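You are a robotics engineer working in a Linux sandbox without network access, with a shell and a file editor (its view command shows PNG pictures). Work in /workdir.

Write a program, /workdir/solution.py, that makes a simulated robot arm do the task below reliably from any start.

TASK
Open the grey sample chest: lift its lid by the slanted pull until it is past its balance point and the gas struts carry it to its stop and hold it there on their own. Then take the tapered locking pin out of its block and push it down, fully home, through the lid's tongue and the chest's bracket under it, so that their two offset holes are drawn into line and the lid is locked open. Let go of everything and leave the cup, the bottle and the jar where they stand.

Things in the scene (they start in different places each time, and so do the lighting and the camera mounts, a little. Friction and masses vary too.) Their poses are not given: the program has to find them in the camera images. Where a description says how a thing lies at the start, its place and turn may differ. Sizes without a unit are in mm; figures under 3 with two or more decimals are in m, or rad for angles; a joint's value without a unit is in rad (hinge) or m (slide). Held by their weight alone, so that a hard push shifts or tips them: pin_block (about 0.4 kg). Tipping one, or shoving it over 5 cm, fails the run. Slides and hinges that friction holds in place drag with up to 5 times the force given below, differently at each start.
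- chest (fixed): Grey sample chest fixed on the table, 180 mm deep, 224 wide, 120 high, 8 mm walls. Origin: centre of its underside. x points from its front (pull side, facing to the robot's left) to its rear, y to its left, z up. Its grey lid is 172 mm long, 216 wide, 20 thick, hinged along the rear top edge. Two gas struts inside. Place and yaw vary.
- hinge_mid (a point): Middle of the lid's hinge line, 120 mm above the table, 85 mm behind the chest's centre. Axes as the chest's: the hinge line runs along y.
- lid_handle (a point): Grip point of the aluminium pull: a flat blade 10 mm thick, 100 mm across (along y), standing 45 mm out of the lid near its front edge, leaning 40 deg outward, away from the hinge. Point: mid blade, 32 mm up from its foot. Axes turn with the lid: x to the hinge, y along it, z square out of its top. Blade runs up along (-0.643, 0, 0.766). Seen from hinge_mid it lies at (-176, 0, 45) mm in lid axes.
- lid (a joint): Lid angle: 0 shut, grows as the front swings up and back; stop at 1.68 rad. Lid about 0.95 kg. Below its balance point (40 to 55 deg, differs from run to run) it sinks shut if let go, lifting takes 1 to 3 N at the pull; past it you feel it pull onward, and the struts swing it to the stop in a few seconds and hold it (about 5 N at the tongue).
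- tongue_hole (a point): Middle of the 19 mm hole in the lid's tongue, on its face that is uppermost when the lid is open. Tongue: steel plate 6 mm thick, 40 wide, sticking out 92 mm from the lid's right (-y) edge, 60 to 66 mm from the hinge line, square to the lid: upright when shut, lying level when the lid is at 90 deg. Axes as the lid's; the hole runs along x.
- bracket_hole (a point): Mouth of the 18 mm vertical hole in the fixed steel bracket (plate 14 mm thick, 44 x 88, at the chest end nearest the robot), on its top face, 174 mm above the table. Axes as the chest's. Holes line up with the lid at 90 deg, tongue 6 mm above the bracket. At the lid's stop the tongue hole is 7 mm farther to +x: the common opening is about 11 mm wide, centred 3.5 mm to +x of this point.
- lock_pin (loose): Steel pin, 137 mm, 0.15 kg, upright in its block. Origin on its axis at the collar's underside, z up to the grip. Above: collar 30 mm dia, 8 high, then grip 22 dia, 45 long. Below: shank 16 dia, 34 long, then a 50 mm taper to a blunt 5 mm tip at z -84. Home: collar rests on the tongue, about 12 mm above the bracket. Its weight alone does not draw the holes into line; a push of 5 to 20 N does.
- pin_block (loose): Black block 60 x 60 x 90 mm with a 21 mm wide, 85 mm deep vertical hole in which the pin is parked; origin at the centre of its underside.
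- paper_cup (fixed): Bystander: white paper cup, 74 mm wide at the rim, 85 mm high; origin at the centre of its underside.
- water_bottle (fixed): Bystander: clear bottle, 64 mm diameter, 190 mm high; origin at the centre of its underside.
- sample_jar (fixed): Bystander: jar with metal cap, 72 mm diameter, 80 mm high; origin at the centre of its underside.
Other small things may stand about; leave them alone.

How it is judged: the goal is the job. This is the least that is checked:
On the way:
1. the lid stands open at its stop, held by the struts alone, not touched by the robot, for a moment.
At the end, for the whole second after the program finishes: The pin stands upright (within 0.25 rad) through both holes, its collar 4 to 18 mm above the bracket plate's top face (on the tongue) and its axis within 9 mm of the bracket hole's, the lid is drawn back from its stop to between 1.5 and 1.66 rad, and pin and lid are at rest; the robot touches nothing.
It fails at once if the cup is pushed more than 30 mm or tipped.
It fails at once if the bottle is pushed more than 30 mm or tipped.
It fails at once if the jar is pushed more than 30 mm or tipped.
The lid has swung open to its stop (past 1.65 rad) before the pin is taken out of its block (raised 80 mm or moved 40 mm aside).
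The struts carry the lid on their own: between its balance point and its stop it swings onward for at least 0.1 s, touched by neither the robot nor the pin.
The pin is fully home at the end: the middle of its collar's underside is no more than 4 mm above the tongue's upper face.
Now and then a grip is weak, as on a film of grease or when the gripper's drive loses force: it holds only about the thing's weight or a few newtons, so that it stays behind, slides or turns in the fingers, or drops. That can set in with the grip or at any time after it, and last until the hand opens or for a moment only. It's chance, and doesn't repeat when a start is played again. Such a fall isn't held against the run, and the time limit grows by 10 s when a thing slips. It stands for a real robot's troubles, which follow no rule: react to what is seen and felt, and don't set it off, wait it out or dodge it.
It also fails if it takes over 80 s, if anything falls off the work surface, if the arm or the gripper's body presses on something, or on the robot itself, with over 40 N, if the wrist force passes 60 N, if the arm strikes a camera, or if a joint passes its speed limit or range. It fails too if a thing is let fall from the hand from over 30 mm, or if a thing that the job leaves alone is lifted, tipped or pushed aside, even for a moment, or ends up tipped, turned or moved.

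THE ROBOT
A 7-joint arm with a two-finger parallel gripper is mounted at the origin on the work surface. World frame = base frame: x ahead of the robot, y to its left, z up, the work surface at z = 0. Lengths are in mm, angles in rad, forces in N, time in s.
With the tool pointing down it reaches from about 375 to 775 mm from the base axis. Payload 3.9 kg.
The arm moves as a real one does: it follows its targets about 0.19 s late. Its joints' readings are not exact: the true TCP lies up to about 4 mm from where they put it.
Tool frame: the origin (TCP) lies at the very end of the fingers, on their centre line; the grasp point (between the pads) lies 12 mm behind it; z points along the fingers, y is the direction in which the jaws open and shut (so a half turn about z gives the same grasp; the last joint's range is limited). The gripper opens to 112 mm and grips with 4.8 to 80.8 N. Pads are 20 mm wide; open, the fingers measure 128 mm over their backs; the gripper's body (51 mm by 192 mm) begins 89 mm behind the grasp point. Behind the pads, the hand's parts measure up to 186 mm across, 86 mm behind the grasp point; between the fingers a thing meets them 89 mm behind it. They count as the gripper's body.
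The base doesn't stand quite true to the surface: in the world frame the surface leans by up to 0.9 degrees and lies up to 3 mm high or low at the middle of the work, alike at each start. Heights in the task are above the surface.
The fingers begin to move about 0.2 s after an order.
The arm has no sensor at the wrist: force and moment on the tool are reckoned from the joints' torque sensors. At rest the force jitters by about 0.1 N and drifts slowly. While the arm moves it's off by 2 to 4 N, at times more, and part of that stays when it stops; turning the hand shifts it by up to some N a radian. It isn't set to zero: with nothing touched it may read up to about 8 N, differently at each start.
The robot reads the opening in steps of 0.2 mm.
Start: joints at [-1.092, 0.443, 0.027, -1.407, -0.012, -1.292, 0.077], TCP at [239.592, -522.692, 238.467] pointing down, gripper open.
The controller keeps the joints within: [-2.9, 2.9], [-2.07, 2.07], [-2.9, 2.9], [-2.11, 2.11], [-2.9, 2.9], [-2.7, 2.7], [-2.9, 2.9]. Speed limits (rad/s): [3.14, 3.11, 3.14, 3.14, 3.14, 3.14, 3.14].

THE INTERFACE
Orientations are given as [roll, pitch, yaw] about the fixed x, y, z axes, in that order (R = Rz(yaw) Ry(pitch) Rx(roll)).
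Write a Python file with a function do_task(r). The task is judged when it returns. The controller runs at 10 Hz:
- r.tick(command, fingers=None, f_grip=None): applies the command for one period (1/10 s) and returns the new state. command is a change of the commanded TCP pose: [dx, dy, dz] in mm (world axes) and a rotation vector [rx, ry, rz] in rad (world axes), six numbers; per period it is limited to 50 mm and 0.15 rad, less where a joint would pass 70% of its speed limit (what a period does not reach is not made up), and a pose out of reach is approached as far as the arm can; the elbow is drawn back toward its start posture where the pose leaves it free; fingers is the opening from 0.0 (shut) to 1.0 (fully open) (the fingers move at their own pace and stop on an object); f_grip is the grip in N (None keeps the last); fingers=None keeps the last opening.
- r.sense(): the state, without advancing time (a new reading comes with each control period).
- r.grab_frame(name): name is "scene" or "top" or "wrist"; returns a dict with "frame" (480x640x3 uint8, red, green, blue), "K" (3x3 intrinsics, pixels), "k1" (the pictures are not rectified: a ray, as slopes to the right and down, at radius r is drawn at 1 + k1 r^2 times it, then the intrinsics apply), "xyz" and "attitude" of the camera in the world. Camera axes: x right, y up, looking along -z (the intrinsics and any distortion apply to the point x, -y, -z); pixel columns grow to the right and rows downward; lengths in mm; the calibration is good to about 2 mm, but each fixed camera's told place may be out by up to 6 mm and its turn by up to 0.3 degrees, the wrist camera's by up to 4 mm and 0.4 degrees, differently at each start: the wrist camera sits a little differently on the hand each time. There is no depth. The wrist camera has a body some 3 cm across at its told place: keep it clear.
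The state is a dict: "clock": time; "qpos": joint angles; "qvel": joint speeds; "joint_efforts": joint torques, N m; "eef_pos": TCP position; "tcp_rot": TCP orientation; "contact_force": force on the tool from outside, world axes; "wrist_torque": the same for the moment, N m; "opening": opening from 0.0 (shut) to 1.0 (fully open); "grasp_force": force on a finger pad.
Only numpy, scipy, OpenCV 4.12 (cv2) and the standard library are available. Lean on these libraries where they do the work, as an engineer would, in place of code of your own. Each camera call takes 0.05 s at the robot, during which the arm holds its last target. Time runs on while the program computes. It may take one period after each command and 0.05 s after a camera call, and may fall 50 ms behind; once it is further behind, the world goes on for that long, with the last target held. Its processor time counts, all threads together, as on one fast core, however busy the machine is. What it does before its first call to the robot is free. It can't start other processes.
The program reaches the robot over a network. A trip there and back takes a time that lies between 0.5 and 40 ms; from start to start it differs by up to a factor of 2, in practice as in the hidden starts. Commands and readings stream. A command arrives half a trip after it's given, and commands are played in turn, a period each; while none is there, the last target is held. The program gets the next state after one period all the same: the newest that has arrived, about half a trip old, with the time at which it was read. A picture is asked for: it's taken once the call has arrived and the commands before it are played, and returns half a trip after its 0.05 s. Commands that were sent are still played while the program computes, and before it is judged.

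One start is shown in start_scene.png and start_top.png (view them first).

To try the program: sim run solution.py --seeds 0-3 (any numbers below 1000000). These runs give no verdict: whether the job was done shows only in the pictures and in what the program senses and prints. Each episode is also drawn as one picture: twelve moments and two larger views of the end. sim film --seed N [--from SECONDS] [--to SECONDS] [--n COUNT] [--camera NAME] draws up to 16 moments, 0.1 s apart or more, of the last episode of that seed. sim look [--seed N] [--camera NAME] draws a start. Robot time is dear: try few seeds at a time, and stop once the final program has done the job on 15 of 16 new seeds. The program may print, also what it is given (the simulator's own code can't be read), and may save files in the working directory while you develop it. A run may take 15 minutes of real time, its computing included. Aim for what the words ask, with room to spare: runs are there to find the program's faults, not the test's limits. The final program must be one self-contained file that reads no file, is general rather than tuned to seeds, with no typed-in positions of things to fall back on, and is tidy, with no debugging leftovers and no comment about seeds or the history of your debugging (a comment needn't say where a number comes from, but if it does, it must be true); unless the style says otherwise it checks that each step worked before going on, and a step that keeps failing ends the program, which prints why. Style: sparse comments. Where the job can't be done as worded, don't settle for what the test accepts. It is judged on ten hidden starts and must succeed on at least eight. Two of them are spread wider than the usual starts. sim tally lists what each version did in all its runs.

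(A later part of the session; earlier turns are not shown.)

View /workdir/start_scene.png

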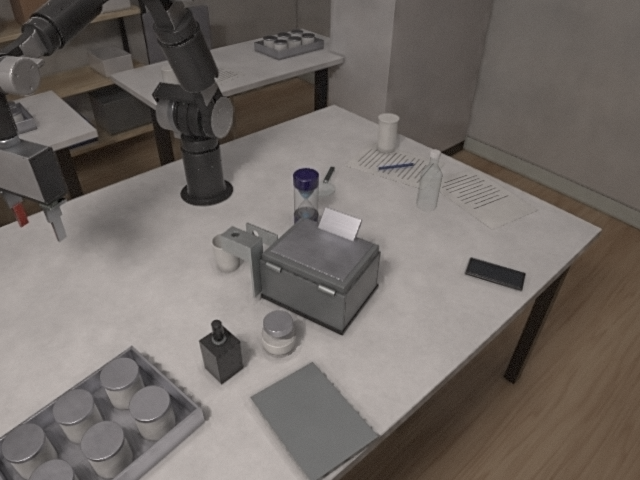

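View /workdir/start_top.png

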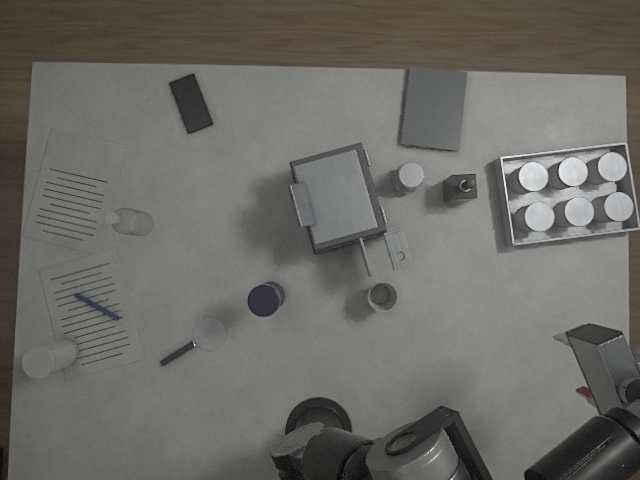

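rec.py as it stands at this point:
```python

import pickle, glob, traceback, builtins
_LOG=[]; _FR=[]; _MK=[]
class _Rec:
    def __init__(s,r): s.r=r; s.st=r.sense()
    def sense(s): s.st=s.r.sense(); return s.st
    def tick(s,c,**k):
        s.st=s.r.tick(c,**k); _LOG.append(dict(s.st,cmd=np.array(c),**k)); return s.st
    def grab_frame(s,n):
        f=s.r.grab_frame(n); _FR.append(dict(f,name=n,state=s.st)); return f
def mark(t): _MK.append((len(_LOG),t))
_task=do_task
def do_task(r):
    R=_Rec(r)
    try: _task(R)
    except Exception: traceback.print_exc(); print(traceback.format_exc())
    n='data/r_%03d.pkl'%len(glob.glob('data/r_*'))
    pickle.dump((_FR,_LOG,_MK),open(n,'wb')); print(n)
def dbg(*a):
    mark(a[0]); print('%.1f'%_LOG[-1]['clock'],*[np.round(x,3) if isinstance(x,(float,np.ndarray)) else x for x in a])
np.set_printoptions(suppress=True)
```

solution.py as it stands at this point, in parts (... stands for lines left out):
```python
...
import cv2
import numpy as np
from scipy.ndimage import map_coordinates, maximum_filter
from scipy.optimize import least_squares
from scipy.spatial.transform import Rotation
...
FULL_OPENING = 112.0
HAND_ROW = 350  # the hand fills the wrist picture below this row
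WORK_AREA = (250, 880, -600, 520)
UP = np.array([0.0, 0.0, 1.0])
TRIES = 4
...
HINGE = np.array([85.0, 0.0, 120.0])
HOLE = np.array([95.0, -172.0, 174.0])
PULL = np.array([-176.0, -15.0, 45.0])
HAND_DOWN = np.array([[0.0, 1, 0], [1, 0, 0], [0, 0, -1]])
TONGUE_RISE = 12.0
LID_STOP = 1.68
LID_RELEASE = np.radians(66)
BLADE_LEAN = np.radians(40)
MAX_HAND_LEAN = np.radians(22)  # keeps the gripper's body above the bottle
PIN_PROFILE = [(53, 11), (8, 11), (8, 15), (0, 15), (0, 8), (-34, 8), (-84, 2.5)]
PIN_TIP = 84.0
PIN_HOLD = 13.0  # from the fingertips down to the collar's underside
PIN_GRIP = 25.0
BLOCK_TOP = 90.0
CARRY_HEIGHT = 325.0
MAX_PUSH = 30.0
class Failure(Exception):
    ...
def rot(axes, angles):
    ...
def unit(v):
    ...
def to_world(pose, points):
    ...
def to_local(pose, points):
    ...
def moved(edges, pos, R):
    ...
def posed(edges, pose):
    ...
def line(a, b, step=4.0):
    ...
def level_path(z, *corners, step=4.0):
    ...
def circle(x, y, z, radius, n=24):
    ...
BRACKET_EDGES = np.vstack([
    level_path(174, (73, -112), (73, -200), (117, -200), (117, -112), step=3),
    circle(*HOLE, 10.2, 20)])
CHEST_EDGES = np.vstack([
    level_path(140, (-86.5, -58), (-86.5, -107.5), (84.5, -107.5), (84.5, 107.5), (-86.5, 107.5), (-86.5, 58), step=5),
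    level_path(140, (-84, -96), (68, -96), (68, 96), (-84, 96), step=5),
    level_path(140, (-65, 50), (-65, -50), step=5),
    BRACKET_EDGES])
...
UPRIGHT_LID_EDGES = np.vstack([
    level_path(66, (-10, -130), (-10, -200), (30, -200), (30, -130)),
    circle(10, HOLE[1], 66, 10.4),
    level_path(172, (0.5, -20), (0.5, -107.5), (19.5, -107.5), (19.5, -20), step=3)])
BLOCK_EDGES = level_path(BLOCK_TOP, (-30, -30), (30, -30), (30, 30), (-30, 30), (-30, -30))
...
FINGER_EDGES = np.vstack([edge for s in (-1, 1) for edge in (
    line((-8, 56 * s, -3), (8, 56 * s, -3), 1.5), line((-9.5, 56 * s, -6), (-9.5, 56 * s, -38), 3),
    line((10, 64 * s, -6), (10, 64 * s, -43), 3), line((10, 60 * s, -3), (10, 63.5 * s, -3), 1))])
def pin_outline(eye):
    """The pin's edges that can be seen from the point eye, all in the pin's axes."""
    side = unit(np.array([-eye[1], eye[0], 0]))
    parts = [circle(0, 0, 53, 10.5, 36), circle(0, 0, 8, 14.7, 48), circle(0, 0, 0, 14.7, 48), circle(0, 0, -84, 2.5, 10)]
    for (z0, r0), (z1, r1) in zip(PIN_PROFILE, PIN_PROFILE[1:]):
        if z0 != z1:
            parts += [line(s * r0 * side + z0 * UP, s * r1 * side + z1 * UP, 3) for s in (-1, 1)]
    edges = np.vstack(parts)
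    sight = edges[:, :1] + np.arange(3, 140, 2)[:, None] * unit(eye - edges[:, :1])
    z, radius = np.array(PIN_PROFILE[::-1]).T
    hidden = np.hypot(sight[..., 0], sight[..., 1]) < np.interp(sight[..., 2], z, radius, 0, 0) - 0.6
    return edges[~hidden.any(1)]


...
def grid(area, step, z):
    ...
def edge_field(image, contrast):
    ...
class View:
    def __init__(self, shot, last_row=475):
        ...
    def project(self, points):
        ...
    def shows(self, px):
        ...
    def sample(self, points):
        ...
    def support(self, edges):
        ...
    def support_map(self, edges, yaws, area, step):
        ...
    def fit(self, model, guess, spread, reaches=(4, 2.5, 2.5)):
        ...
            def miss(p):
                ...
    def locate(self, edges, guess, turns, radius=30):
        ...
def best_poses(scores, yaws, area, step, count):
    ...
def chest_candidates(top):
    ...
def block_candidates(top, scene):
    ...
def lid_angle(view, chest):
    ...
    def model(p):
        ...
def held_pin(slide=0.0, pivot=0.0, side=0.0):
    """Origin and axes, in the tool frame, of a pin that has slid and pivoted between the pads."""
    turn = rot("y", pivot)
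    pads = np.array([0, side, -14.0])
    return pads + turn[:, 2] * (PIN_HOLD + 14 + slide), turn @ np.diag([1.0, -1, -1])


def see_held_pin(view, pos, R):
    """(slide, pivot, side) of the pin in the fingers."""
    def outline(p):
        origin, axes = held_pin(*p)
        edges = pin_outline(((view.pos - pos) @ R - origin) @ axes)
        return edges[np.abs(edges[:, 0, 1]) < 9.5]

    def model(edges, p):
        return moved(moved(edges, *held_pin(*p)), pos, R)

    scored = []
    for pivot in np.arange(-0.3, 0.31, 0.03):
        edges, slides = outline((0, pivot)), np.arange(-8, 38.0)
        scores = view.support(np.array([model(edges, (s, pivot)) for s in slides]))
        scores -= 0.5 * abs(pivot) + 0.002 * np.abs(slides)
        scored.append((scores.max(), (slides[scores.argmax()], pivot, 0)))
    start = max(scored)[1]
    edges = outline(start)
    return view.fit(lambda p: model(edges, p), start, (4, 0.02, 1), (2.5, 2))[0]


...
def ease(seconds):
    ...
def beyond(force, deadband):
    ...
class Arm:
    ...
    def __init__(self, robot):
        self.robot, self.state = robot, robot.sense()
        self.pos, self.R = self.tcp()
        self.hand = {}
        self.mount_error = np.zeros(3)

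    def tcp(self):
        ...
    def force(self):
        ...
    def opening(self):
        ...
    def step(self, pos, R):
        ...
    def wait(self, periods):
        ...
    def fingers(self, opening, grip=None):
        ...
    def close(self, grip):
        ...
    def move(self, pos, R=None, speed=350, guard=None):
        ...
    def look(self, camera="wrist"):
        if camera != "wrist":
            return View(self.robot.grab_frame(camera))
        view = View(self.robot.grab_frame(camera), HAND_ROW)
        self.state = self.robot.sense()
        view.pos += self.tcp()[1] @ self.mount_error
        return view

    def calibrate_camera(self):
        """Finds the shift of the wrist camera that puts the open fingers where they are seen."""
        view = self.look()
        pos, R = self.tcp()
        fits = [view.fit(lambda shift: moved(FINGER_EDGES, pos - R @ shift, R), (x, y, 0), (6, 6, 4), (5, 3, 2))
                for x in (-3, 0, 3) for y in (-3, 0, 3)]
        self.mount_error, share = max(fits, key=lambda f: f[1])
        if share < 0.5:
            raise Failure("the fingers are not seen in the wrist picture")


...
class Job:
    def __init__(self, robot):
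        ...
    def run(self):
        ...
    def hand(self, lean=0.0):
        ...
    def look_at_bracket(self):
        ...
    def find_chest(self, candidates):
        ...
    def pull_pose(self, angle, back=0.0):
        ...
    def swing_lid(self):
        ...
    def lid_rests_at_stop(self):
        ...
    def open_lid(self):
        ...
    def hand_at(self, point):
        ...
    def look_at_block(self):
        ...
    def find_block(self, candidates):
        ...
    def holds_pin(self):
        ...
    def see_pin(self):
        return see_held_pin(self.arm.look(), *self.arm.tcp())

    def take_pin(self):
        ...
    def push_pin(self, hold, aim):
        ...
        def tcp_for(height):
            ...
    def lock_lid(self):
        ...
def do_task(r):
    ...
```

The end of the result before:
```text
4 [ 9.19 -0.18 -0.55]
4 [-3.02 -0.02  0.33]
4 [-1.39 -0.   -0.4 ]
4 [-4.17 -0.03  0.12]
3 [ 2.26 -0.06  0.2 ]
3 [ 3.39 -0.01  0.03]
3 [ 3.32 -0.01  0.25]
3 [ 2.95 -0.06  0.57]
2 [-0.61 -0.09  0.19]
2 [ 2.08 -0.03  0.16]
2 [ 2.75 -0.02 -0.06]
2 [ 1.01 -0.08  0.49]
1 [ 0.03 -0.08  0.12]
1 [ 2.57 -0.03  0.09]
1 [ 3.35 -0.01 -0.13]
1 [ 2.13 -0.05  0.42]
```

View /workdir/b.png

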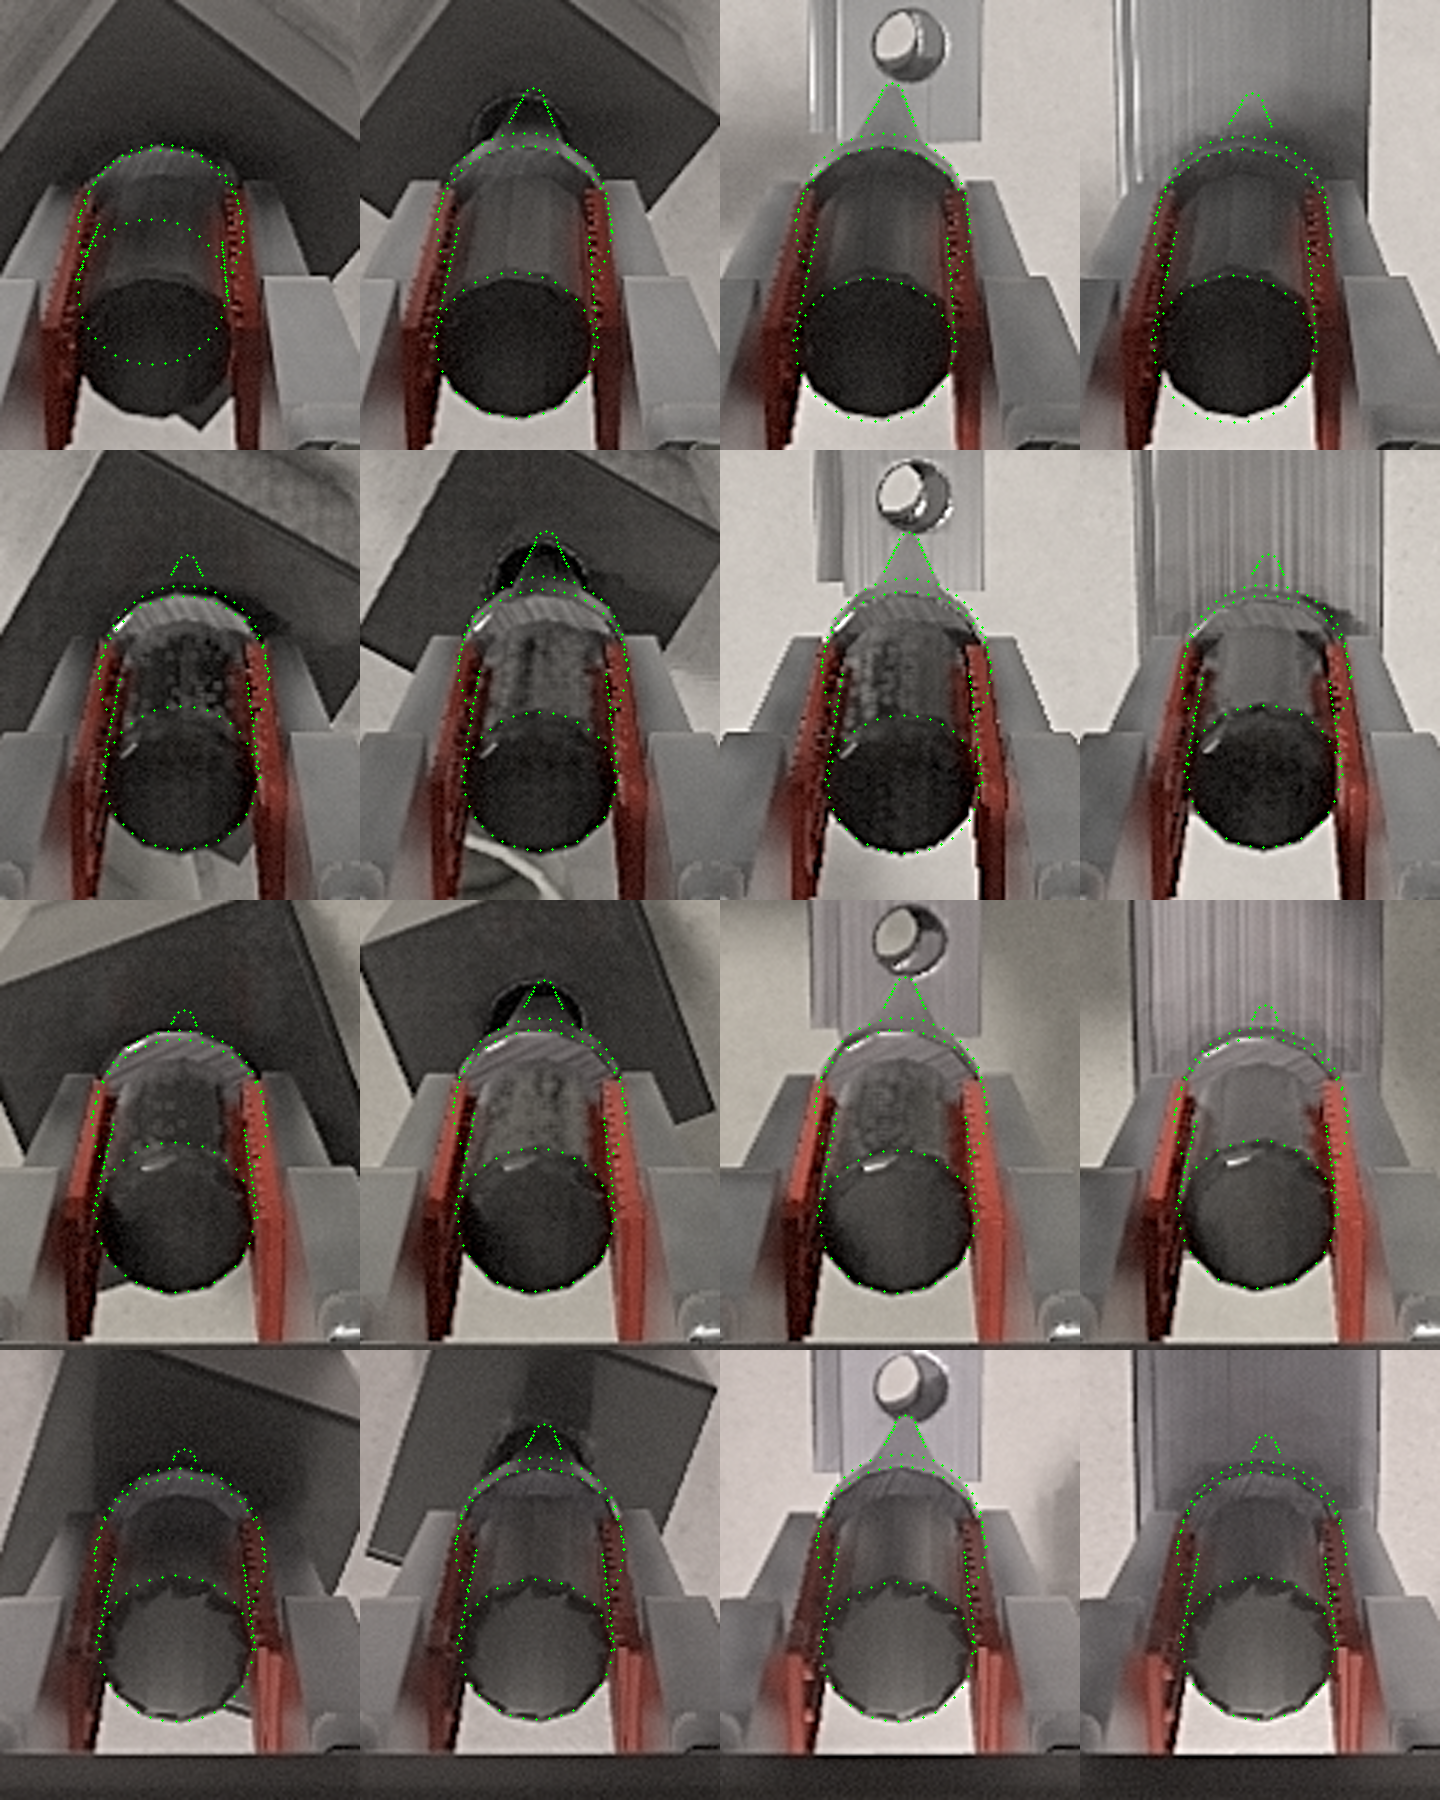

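```bash
cd /workdir; python3 - <<'E'
import re
s=open('solution.py').read()
s=s.replace('''circle(0, 0, 8, 14.7, 48), circle(0, 0, 0, 14.7, 48), circle''','''circle(0, 0, 8, 14.7, 48), circle''')
s=s.replace('''        self.state = self.robot.sense()
        view.pos += self.tcp()[1] @ self.mount_error
        return view
''','''        R = view.R @ self.mount_R.T
        view.tool = view.pos - R @ self.mount_pos, R
        view.pos += R @ self.mount_error
        return view
''')
s=s.replace('''        view = self.look()
        pos, R = self.tcp()
        fits''','''        view = View(self.robot.grab_frame("wrist"), HAND_ROW)
        pos, R = self.tcp()
        self.mount_pos, self.mount_R = (view.pos - pos) @ R, R.T @ view.R
        fits''')
s=s.replace("        self.mount_error = np.zeros(3)\n","        self.mount_pos = self.mount_R = self.mount_error = None\n")
s=s.replace("see_held_pin(self.arm.look(), *self.arm.tcp())","see_held_pin(self.arm.look())")
s=s.replace('''def see_held_pin(view, pos, R):
    """(slide, pivot, side) of the pin in the fingers."""
''','''def see_held_pin(view):
    """(slide, pivot, side) of the pin in the fingers."""
    pos, R = view.tool

''')
open('solution.py','w').write(s)
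E
cat > hack1.py <<'E'

def _lock(self):
    arm=self.arm
    self.take_pin()
    arm.move(np.r_[arm.pos[:2], CARRY_HEIGHT])
    goal=to_world(self.chest, [HOLE[0] + 3.5, HOLE[1], CARRY_HEIGHT])
    u=[1,.3,.7,1][int(self.chest[0]//7)%4] if MODE is None else MODE
    arm.move(arm.pos+(goal-arm.pos)*u, self.hand())
    if u==1: arm.move(arm.pos-UP*DZ)
    arm.wait(2);arm.look()
    arm.fingers(24);arm.wait(4);arm.fingers(112);arm.wait(8); arm.look()
    if u==1: self.look_at_bracket(); arm.look('scene')
    else:
        arm.move(arm.pos-100*UP);arm.wait(3);arm.look();arm.move(arm.pos+100*UP)
    arm.move(np.array([239.6,-522.7,238.5]),rot('xyz',[np.pi,0,-1.141]));arm.wait(3);arm.look('top');arm.look('scene')
Job.lock_lid=_lock
E
(cat solution.py hack1.py rec.py; echo "MODE=1;DZ=50") > dev.py; sim run dev.py --seeds 5 ; (cat solution.py hack1.py rec.py; echo "MODE=.5;DZ=0") > dev.py; sim run dev.py --seeds 6-7; python3 -c "
import pickle,cv2,numpy as np
R=[]
for n in (5,6,7):
  F,L,M=pickle.load(open('data/r_%03d.pkl'%n,'rb'))
  R.append(np.hstack([F[i]['frame'][...,::-1] for i in ((-4,-2,-1) if n==5 else (-3,-2,-1))]))
cv2.imwrite('a.png',np.vstack(R))"
```

View /workdir/a.png

```text
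seed 5: ran (35.27 s, 1.51 s of it while the program computed)
  peaks (forces smoothed over 0.04 s; joint_speed as a share of its limit): {'wrist_N': 13.1, 'joint_speed': 0.35}
  printed:
    4.6 chest [695.99   92.338   1.267  -1.324] [696.089  92.293   1.267  -1.324] 0.714 [-3.39  -0.946 -0.481]
    15.8 lid 1.659
    16.3 lid 1.673
    16.8 lid 1.673
    20.3 block [ 451.506 -422.987    2.98     0.697] 1.0
    24.0 gripped [ 0.478 -0.036  0.116] 1.853
    data/r_005.pkl
seed 5 drawn, picture: /workdir/pics/film_27_5.png
1 run
seed 6: ran (33.43 s, 1.05 s of it while the program computed)
  peaks (forces smoothed over 0.04 s; joint_speed as a share of its limit): {'wrist_N': 14.02, 'joint_speed': 0.26}
  printed:
    4.2 chest [588.16  165.601   0.368  -1.262] [588.137 165.516   0.368  -1.262] 0.856 [-0.272 -1.14   4.102]
    15.3 lid 1.685
    15.8 lid 1.684
    19.2 block [ 526.182 -312.629    2.566    1.221] 1.0
    22.8 gripped [ 3.232 -0.025  0.205] -0.096
    data/r_007.pkl
seed 7: ran (33.12 s, 0.92 s of it while the program computed)
  peaks (forces smoothed over 0.04 s; joint_speed as a share of its limit): {'wrist_N': 16.43, 'joint_speed': 0.35}
  printed:
    4.0 chest [691.268  67.745  -0.6    -1.349] [691.811  67.908  -0.6    -1.349] 0.752 [-0.187  0.866  2.1  ]
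    15.1 lid 1.682
    15.5 lid 1.672
    16.0 lid 1.672
    19.2 block [ 489.276 -317.707    3.096    0.268] 1.0
    22.8 gripped [ 2.32  -0.035 -0.047] -1.544
    data/r_006.pkl
seed 6 drawn, picture: /workdir/pics/film_29_6.png
seed 7 drawn, picture: /workdir/pics/film_29_7.png
2 run
```

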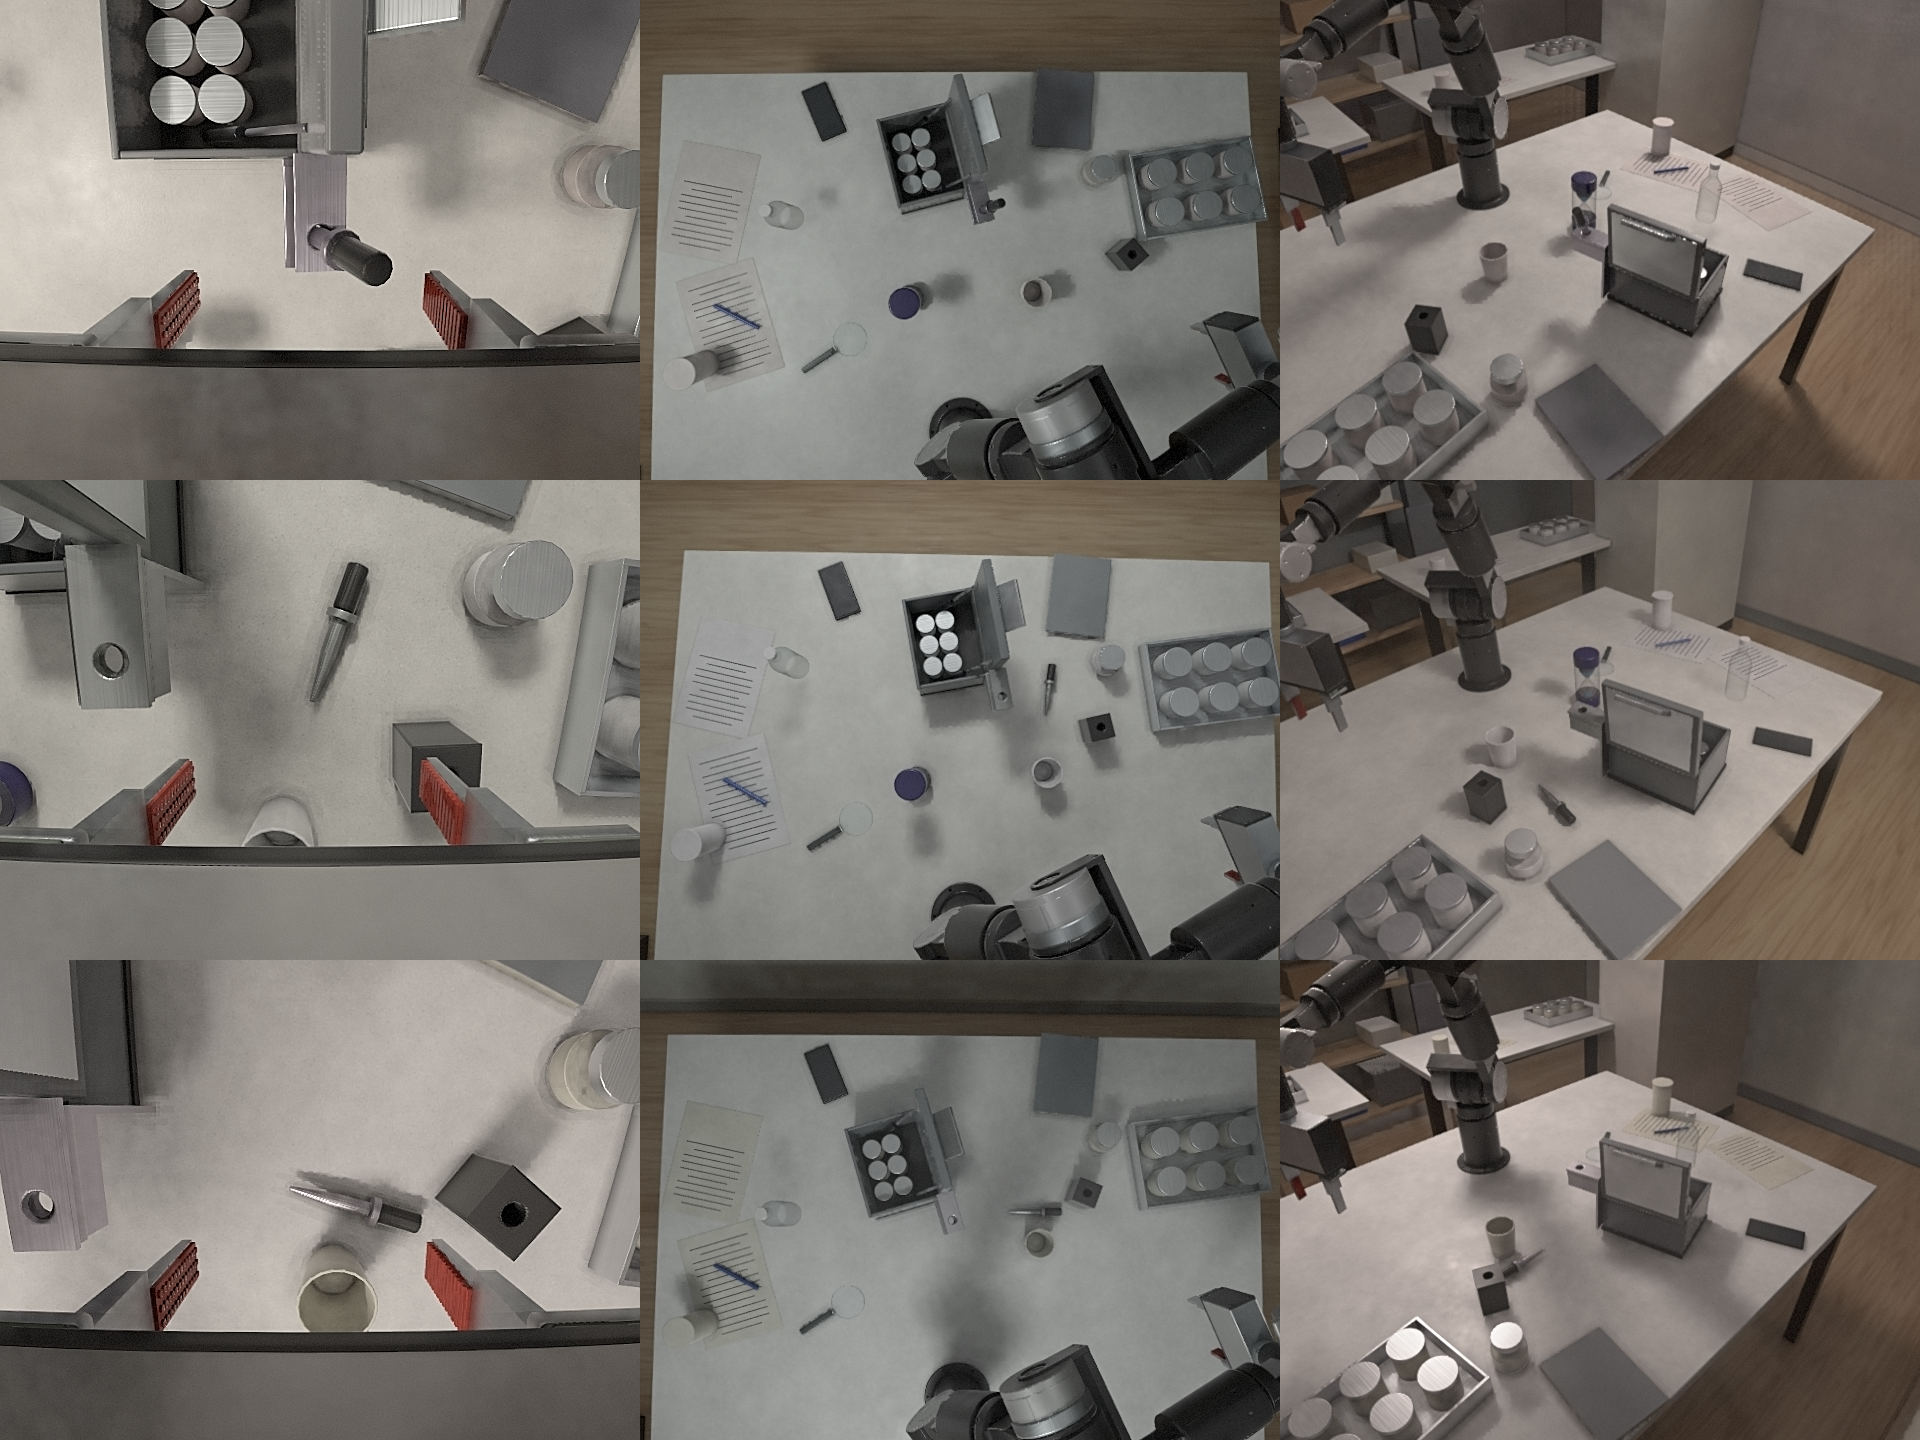

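```bash
cd /workdir; cat > ik.py <<'E'
import numpy as np
from scipy.spatial.transform import Rotation as Ro
S=(1,1,1,-1,1,-1,1); O=np.zeros((7,3));O[[0,2,4,6]]=[[0,76.4,276.6],[0,-68.7,465.6],[0,-46.3,386.9],[0,0,351.4]]
Q0=np.array([-1.092,0.443,0.027,-1.407,-0.012,-1.292,0.077]);LIM=np.array([2.9,2.07,2.9,2.11,2.9,2.7,2.9])
def Rx(i,a):
    c,s=np.cos(a),np.sin(a)
    return np.array([[c,-s,0],[s,c,0],[0,0,1]]) if i%2==0 else np.array([[c,0,s],[0,1,0],[-s,0,c]])
def fk(q):
    R=np.eye(3);p=np.zeros(3);A=[];P=[]
    for i in range(7):
        A.append(S[i]*R[:,2 if i%2==0 else 1]);P.append(p);R=R@Rx(i,S[i]*q[i]);p=p+R@O[i]
    A=np.array(A);P=np.array(P)
    return p,R@np.diag([-1,-1,1]),np.vstack([np.cross(A,p-P).T/500,A.T]),P
def go(q,p1,R1,n=25):
    p0,R0,_,_=fk(q);t=Ro.from_matrix(R1@R0.T).as_rotvec();Q=[q]
    for u in np.r_[np.linspace(0,1,n+1)[1:],1,1]:
        p,R,J,_=fk(q);e=np.r_[(p0+u*(p1-p0)-p)/500,Ro.from_matrix(Ro.from_rotvec(u*t).as_matrix()@R0@R.T).as_rotvec()]
        Ji=np.linalg.pinv(J,1e-3);q=q+Ji@e+(np.eye(7)-Ji@J)@(Q0-q)*.1;Q.append(q)
    return q,np.array(Q)
if __name__=='__main__':
  np.set_printoptions(suppress=True,linewidth=200)
  for b in [(400,-230),(560,-250),(420,-420),(570,-390),(620,-300),(370,-200)]:
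    az=np.arctan2(b[1],b[0])
    for dh in (1.2,1.57,1.9):
      for flip in (0,1):
        h=az+dh; yaw=h-np.pi*(1-flip)
        R=Ro.from_euler('xyz',[np.pi,0,yaw]).as_matrix();p=np.r_[b,300.]
        q,_=go(Q0,p,Ro.from_euler('xyz',[np.pi,0,az]).as_matrix());q,_=go(q,p,R)
        d=np.array([np.cos(h),np.sin(h),0]);R1=Ro.from_rotvec(np.cross([0,0,-1],d)*np.radians(70)).as_matrix()@R
        q,A=go(q,np.r_[b,235.],R1);q,B=go(q,np.r_[b,130.],R1);A=np.vstack([A,B])
        print(b,dh,flip,q.round(2),'margin',(LIM-np.abs(A)).min().round(2),'rate',np.abs(np.diff(A,axis=0)).max().round(2),fk(q)[3][5].round())
E
python3 ik.py
cat > t6.py <<'E'
from solution import *
import pickle,time
def axes_for(axis):
    axis=unit(np.array(axis,float)); x=unit(np.cross([0.01,1,0.02] if abs(axis[2])>.7 else UP,axis)); return np.c_[x,np.cross(axis,x),axis]
def lying(p): return p[:3], rot('yz',[np.pi/2-p[4],p[3]])
LY=np.vstack([level_path(13,(8,-11),(53,-11),(53,11),(8,11),step=3),level_path(13,(-84,-2.5),(-34,-8),(0,-8),(0,-15),(8,-15),step=3),level_path(13,(-84,2.5),(-34,8),(0,8),(0,15),(8,15),step=3)])
I=[]
for n in (6,7):
    F,L,M=pickle.load(open('data/r_%03d.pkl'%n,'rb'))
    top=View(F[-2]);t0=View(F[0]);t=time.process_time()
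    yaws=np.radians(np.arange(0,360,5));A=(250,800,-560,300)
    S=top.support_map(LY,yaws,A,2.5);S0=S.max(0)
    G=grid(A,2.5,13);d=top.sample(G)-t0.sample(G);d=np.abs(d-cv2.medianBlur(np.clip(d*100+128,0,255).astype('u1'),25)/100+1.28)
    for p in best_poses(S,yaws,A,2.5,3): print(n,p.round(2),S0[int((p[1]-A[2])/2.5),int((p[0]-A[0])/2.5)],time.process_time()-t)
    p=best_poses(S,yaws,A,2.5,1)[0]
    v=View(F[-3],350)
    p,q=v.locate(LY,p,np.arange(-4,5)*.03);print(p,q)
    g=np.r_[p[:2],16,p[3],0];o,Ax=lying(g);e=pin_outline((v.pos-o)@Ax)
    for pit in (-.09,0,.15):
        g[4]=pit;r,q=v.fit(lambda p:moved(e,*lying(p)),g,(5,5,1.5,.1,.1));print(r.round(3),q)
    im=cv2.resize(F[-3]['frame'][60:300,270:450,::-1],None,fx=4,fy=4,interpolation=cv2.INTER_CUBIC)
    for u in v.project(moved(e,*lying(r))[:,0]): cv2.circle(im,(int((u[0]-270+.5)*4),int((u[1]-60+.5)*4)),1,(0,255,0),-1)
    I.append(im)
cv2.imwrite('b.png',np.hstack(I))
E
python3 t6.py
```

View /workdir/b.png

```text
(400, -230) 1.2 0 [-1.3   0.75  0.1  -1.93  1.08 -1.35  0.48] margin 0.18 rate 0.06 [ 143. -437.  250.]
(400, -230) 1.2 1 [-1.65  0.74  0.58 -2.02  0.91 -1.11 -2.5 ] margin 0.09 rate 0.06 [ 143. -437.  250.]
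(400, -230) 1.57 0 [-1.23  0.84  0.18 -1.64  0.82 -1.54  0.61] margin 0.47 rate 0.05 [ 235. -516.  250.]
(400, -230) 1.57 1 [-1.71  0.91  0.91 -1.79  0.47 -1.26 -2.16] margin 0.32 rate 0.05 [ 235. -516.  250.]
(400, -230) 1.9 0 [-1.13  0.94  0.24 -1.39  0.63 -1.74  0.67] margin 0.47 rate 0.05 [ 337. -554.  250.]
(400, -230) 1.9 1 [-1.6   1.05  1.04 -1.56  0.22 -1.53 -2.04] margin 0.42 rate 0.04 [ 337. -554.  250.]
(560, -250) 1.2 0 [-1.15  0.86  0.3  -1.6   1.06 -1.26  0.78] margin 0.51 rate 0.05 [ 325. -482.  250.]
(560, -250) 1.2 1 [-1.62  0.98  1.05 -1.75  0.55 -0.89 -1.99] margin 0.36 rate 0.05 [ 325. -482.  250.]
(560, -250) 1.57 0 [-1.09  1.01  0.38 -1.22  0.77 -1.56  0.94] margin 0.89 rate 0.04 [ 425. -551.  250.]
(560, -250) 1.57 1 [-1.45  1.12  1.05 -1.37  0.29 -1.34 -1.87] margin 0.74 rate 0.05 [ 425. -551.  250.]
(560, -250) 1.9 0 [-0.98  1.18  0.48 -0.83  0.56 -1.89  1.03] margin 0.71 rate 0.04 [ 530. -579.  250.]
(560, -250) 1.9 1 [-1.21  1.24  1.03 -0.97  0.18 -1.78 -1.89] margin 0.81 rate 0.04 [ 530. -579.  250.]
(420, -420) 1.2 0 [-1.46  0.84  0.18 -1.63  1.12 -1.32  0.72] margin 0.48 rate 0.05 [ 118. -553.  250.]
(420, -420) 1.2 1 [-1.82  0.87  0.72 -1.73  0.82 -1.04 -2.23] margin 0.38 rate 0.05 [ 118. -553.  250.]
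(420, -420) 1.57 0 [-1.41  0.99  0.27 -1.27  0.83 -1.59  0.87] margin 0.84 rate 0.04 [ 186. -653.  250.]
(420, -420) 1.57 1 [-1.78  1.05  0.92 -1.41  0.41 -1.35 -1.98] margin 0.7 rate 0.05 [ 186. -653.  250.]
(420, -420) 1.9 0 [-1.33  1.15  0.38 -0.91  0.62 -1.88  0.95] margin 0.72 rate 0.04 [ 275. -716.  250.]
(420, -420) 1.9 1 [-1.59  1.19  0.96 -1.05  0.23 -1.75 -1.95] margin 0.78 rate 0.04 [ 275. -716.  250.]
(570, -390) 1.2 0 [-1.27  0.94  0.33 -1.38  1.02 -1.26  0.93] margin 0.73 rate 0.04 [ 297. -576.  250.]
(570, -390) 1.2 1 [-1.68  1.06  1.06 -1.54  0.45 -0.93 -1.85] margin 0.57 rate 0.05 [ 297. -576.  250.]
(570, -390) 1.57 0 [-1.21  1.14  0.45 -0.92  0.72 -1.62  1.11] margin 0.93 rate 0.04 [ 383. -662.  250.]
(570, -390) 1.57 1 [-1.45  1.19  0.98 -1.05  0.31 -1.48 -1.83] margin 0.88 rate 0.04 [ 383. -662.  250.]
(570, -390) 1.9 0 [-1.09  1.42  0.94 -0.26  0.23 -2.13  1.34] margin 0.43 rate 0.12 [ 482. -708.  250.]
(570, -390) 1.9 1 [-1.13  1.41  1.08 -0.33  0.11 -2.11 -1.79] margin 0.5 rate 0.05 [ 482. -708.  250.]
(620, -300) 1.2 0 [-1.14  0.94  0.36 -1.39  1.   -1.24  0.94] margin 0.72 rate 0.04 [ 378. -525.  250.]
(620, -300) 1.2 1 [-1.57  1.09  1.13 -1.56  0.37 -0.91 -1.79] margin 0.55 rate 0.05 [ 378. -525.  250.]
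(620, -300) 1.57 0 [-1.07  1.14  0.47 -0.94  0.7  -1.61  1.11] margin 0.93 rate 0.04 [ 476. -597.  250.]
(620, -300) 1.57 1 [-1.31  1.2   1.01 -1.07  0.28 -1.47 -1.81] margin 0.87 rate 0.04 [ 476. -597.  250.]
(620, -300) 1.9 0 [-0.94  1.41  0.9  -0.29  0.26 -2.12  1.32] margin 0.47 rate 0.07 [ 580. -628.  250.]
(620, -300) 1.9 1 [-1.    1.4   1.07 -0.36  0.12 -2.09 -1.79] margin 0.53 rate 0.04 [ 580. -628.  250.]
(370, -200) 1.2 0 [-1.3   0.73  0.06 -2.    1.06 -1.37  0.4 ] margin 0.11 rate 0.07 [ 118. -414.  250.]
(370, -200) 1.2 1 [-1.66  0.71  0.53 -2.09  0.91 -1.13 -2.58] margin 0.02 rate 0.07 [ 118. -414.  250.]
(370, -200) 1.57 0 [-1.22  0.81  0.15 -1.74  0.81 -1.53  0.53] margin 0.35 rate 0.05 [ 213. -490.  250.]
(370, -200) 1.57 1 [-1.71  0.86  0.86 -1.88  0.5  -1.26 -2.25] margin 0.23 rate 0.05 [ 213. -490.  250.]
(370, -200) 1.9 0 [-1.12  0.9   0.21 -1.51  0.62 -1.71  0.59] margin 0.35 rate 0.05 [ 315. -526.  250.]
(370, -200) 1.9 1 [-1.63  1.    1.03 -1.68  0.24 -1.49 -2.09] margin 0.34 rate 0.05 [ 315. -526.  250.]
6 [592.5   37.5    0.     4.97] 0.6503586 0.5485994839999999
6 [ 602.5 -210.     0.     6.2] 0.63826597 0.548862094
6 [702.5  152.5    0.     3.49] 0.6342775 0.548956609
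[616.76513156  56.60779238  -3.58416281   4.85200443] 0.5151515151515151
[ 6.16727e+02  5.64390e+01  1.60870e+01  4.89400e+00 -2.33000e-01] 0.5616438356164384
[ 6.16779e+02  5.64180e+01  1.61880e+01  4.90200e+00 -2.21000e-01] 0.5238095238095238
[6.16727e+02 5.64670e+01 1.60380e+01 4.84300e+00 1.27000e-01] 0.4382716049382716
7 [472.5  165.     0.     1.92] 0.69872975 0.52517956
7 [490.   105.     0.     4.97] 0.68139225 0.5253983150000001
7 [ 477.5  -217.5     0.      4.71] 0.6662285 0.5254558209999998
[504.17702467 119.28750609  38.74223114   1.7909045 ] 0.45569620253164556
[ 5.04057e+02  1.19859e+02  1.59370e+01  1.78100e+00 -4.30000e-02] 0.37681159420289856
[ 5.03871e+02  1.19990e+02  1.59260e+01  1.78600e+00 -4.30000e-02] 0.35714285714285715
[5.04057e+02 1.18771e+02 1.63810e+01 1.78400e+00 4.05000e-01] 0.47058823529411764
```

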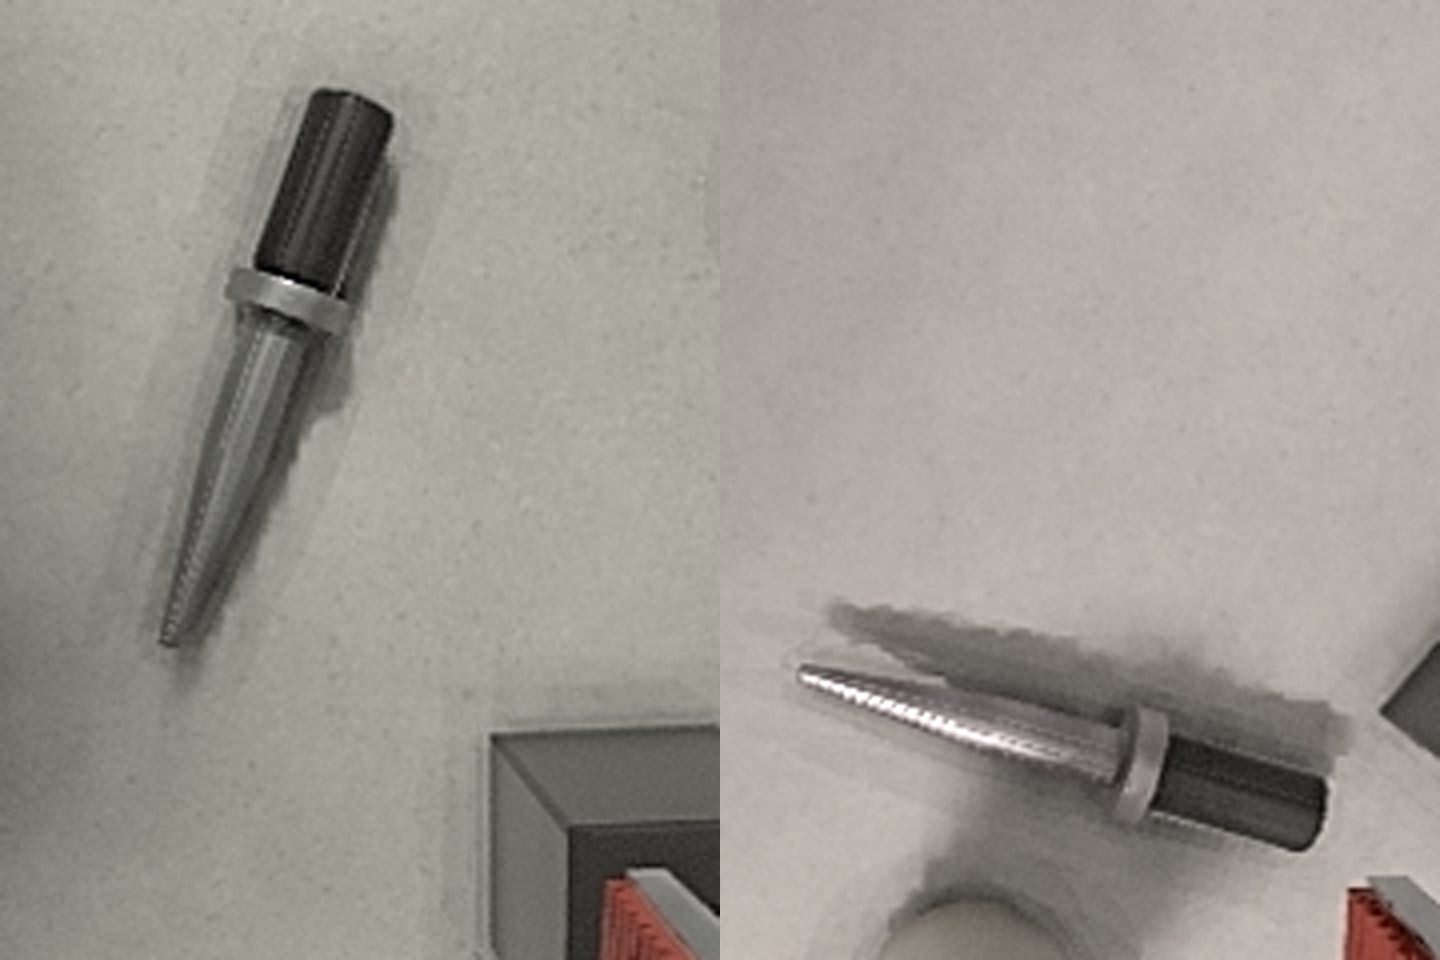

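```bash
cd /workdir; cat > t7.py <<'E'
from solution import *
import pickle,glob
I=[]
for p in sorted(glob.glob('data/p0_*')):
    o=pickle.load(open(p,'rb')); top=View(o[1])
    S=np.max([top.support_map(circle(0,0,83,r,48),[0],WORK_AREA,2) for r in (31,33,35,37,39)],0)
    im=o[1]['frame'][...,::-1].copy()
    for q in best_poses(S,[0],WORK_AREA,2,14):
        s=S[0,int((q[1]-WORK_AREA[2])/2),int((q[0]-WORK_AREA[0])/2)]
        if s>.25:
            u=top.project(q[:3]+83*UP).astype(int); cv2.putText(im,'%d'%(s*100),(int(u[0])-8,int(u[1])+4),0,.4,(0,0,255))
    I.append(im[60:360,100:560])
cv2.imwrite('a.png',np.vstack([np.hstack(I[i:i+4]) for i in range(0,20,4)]))
E
python3 t7.py
```

View /workdir/a.png

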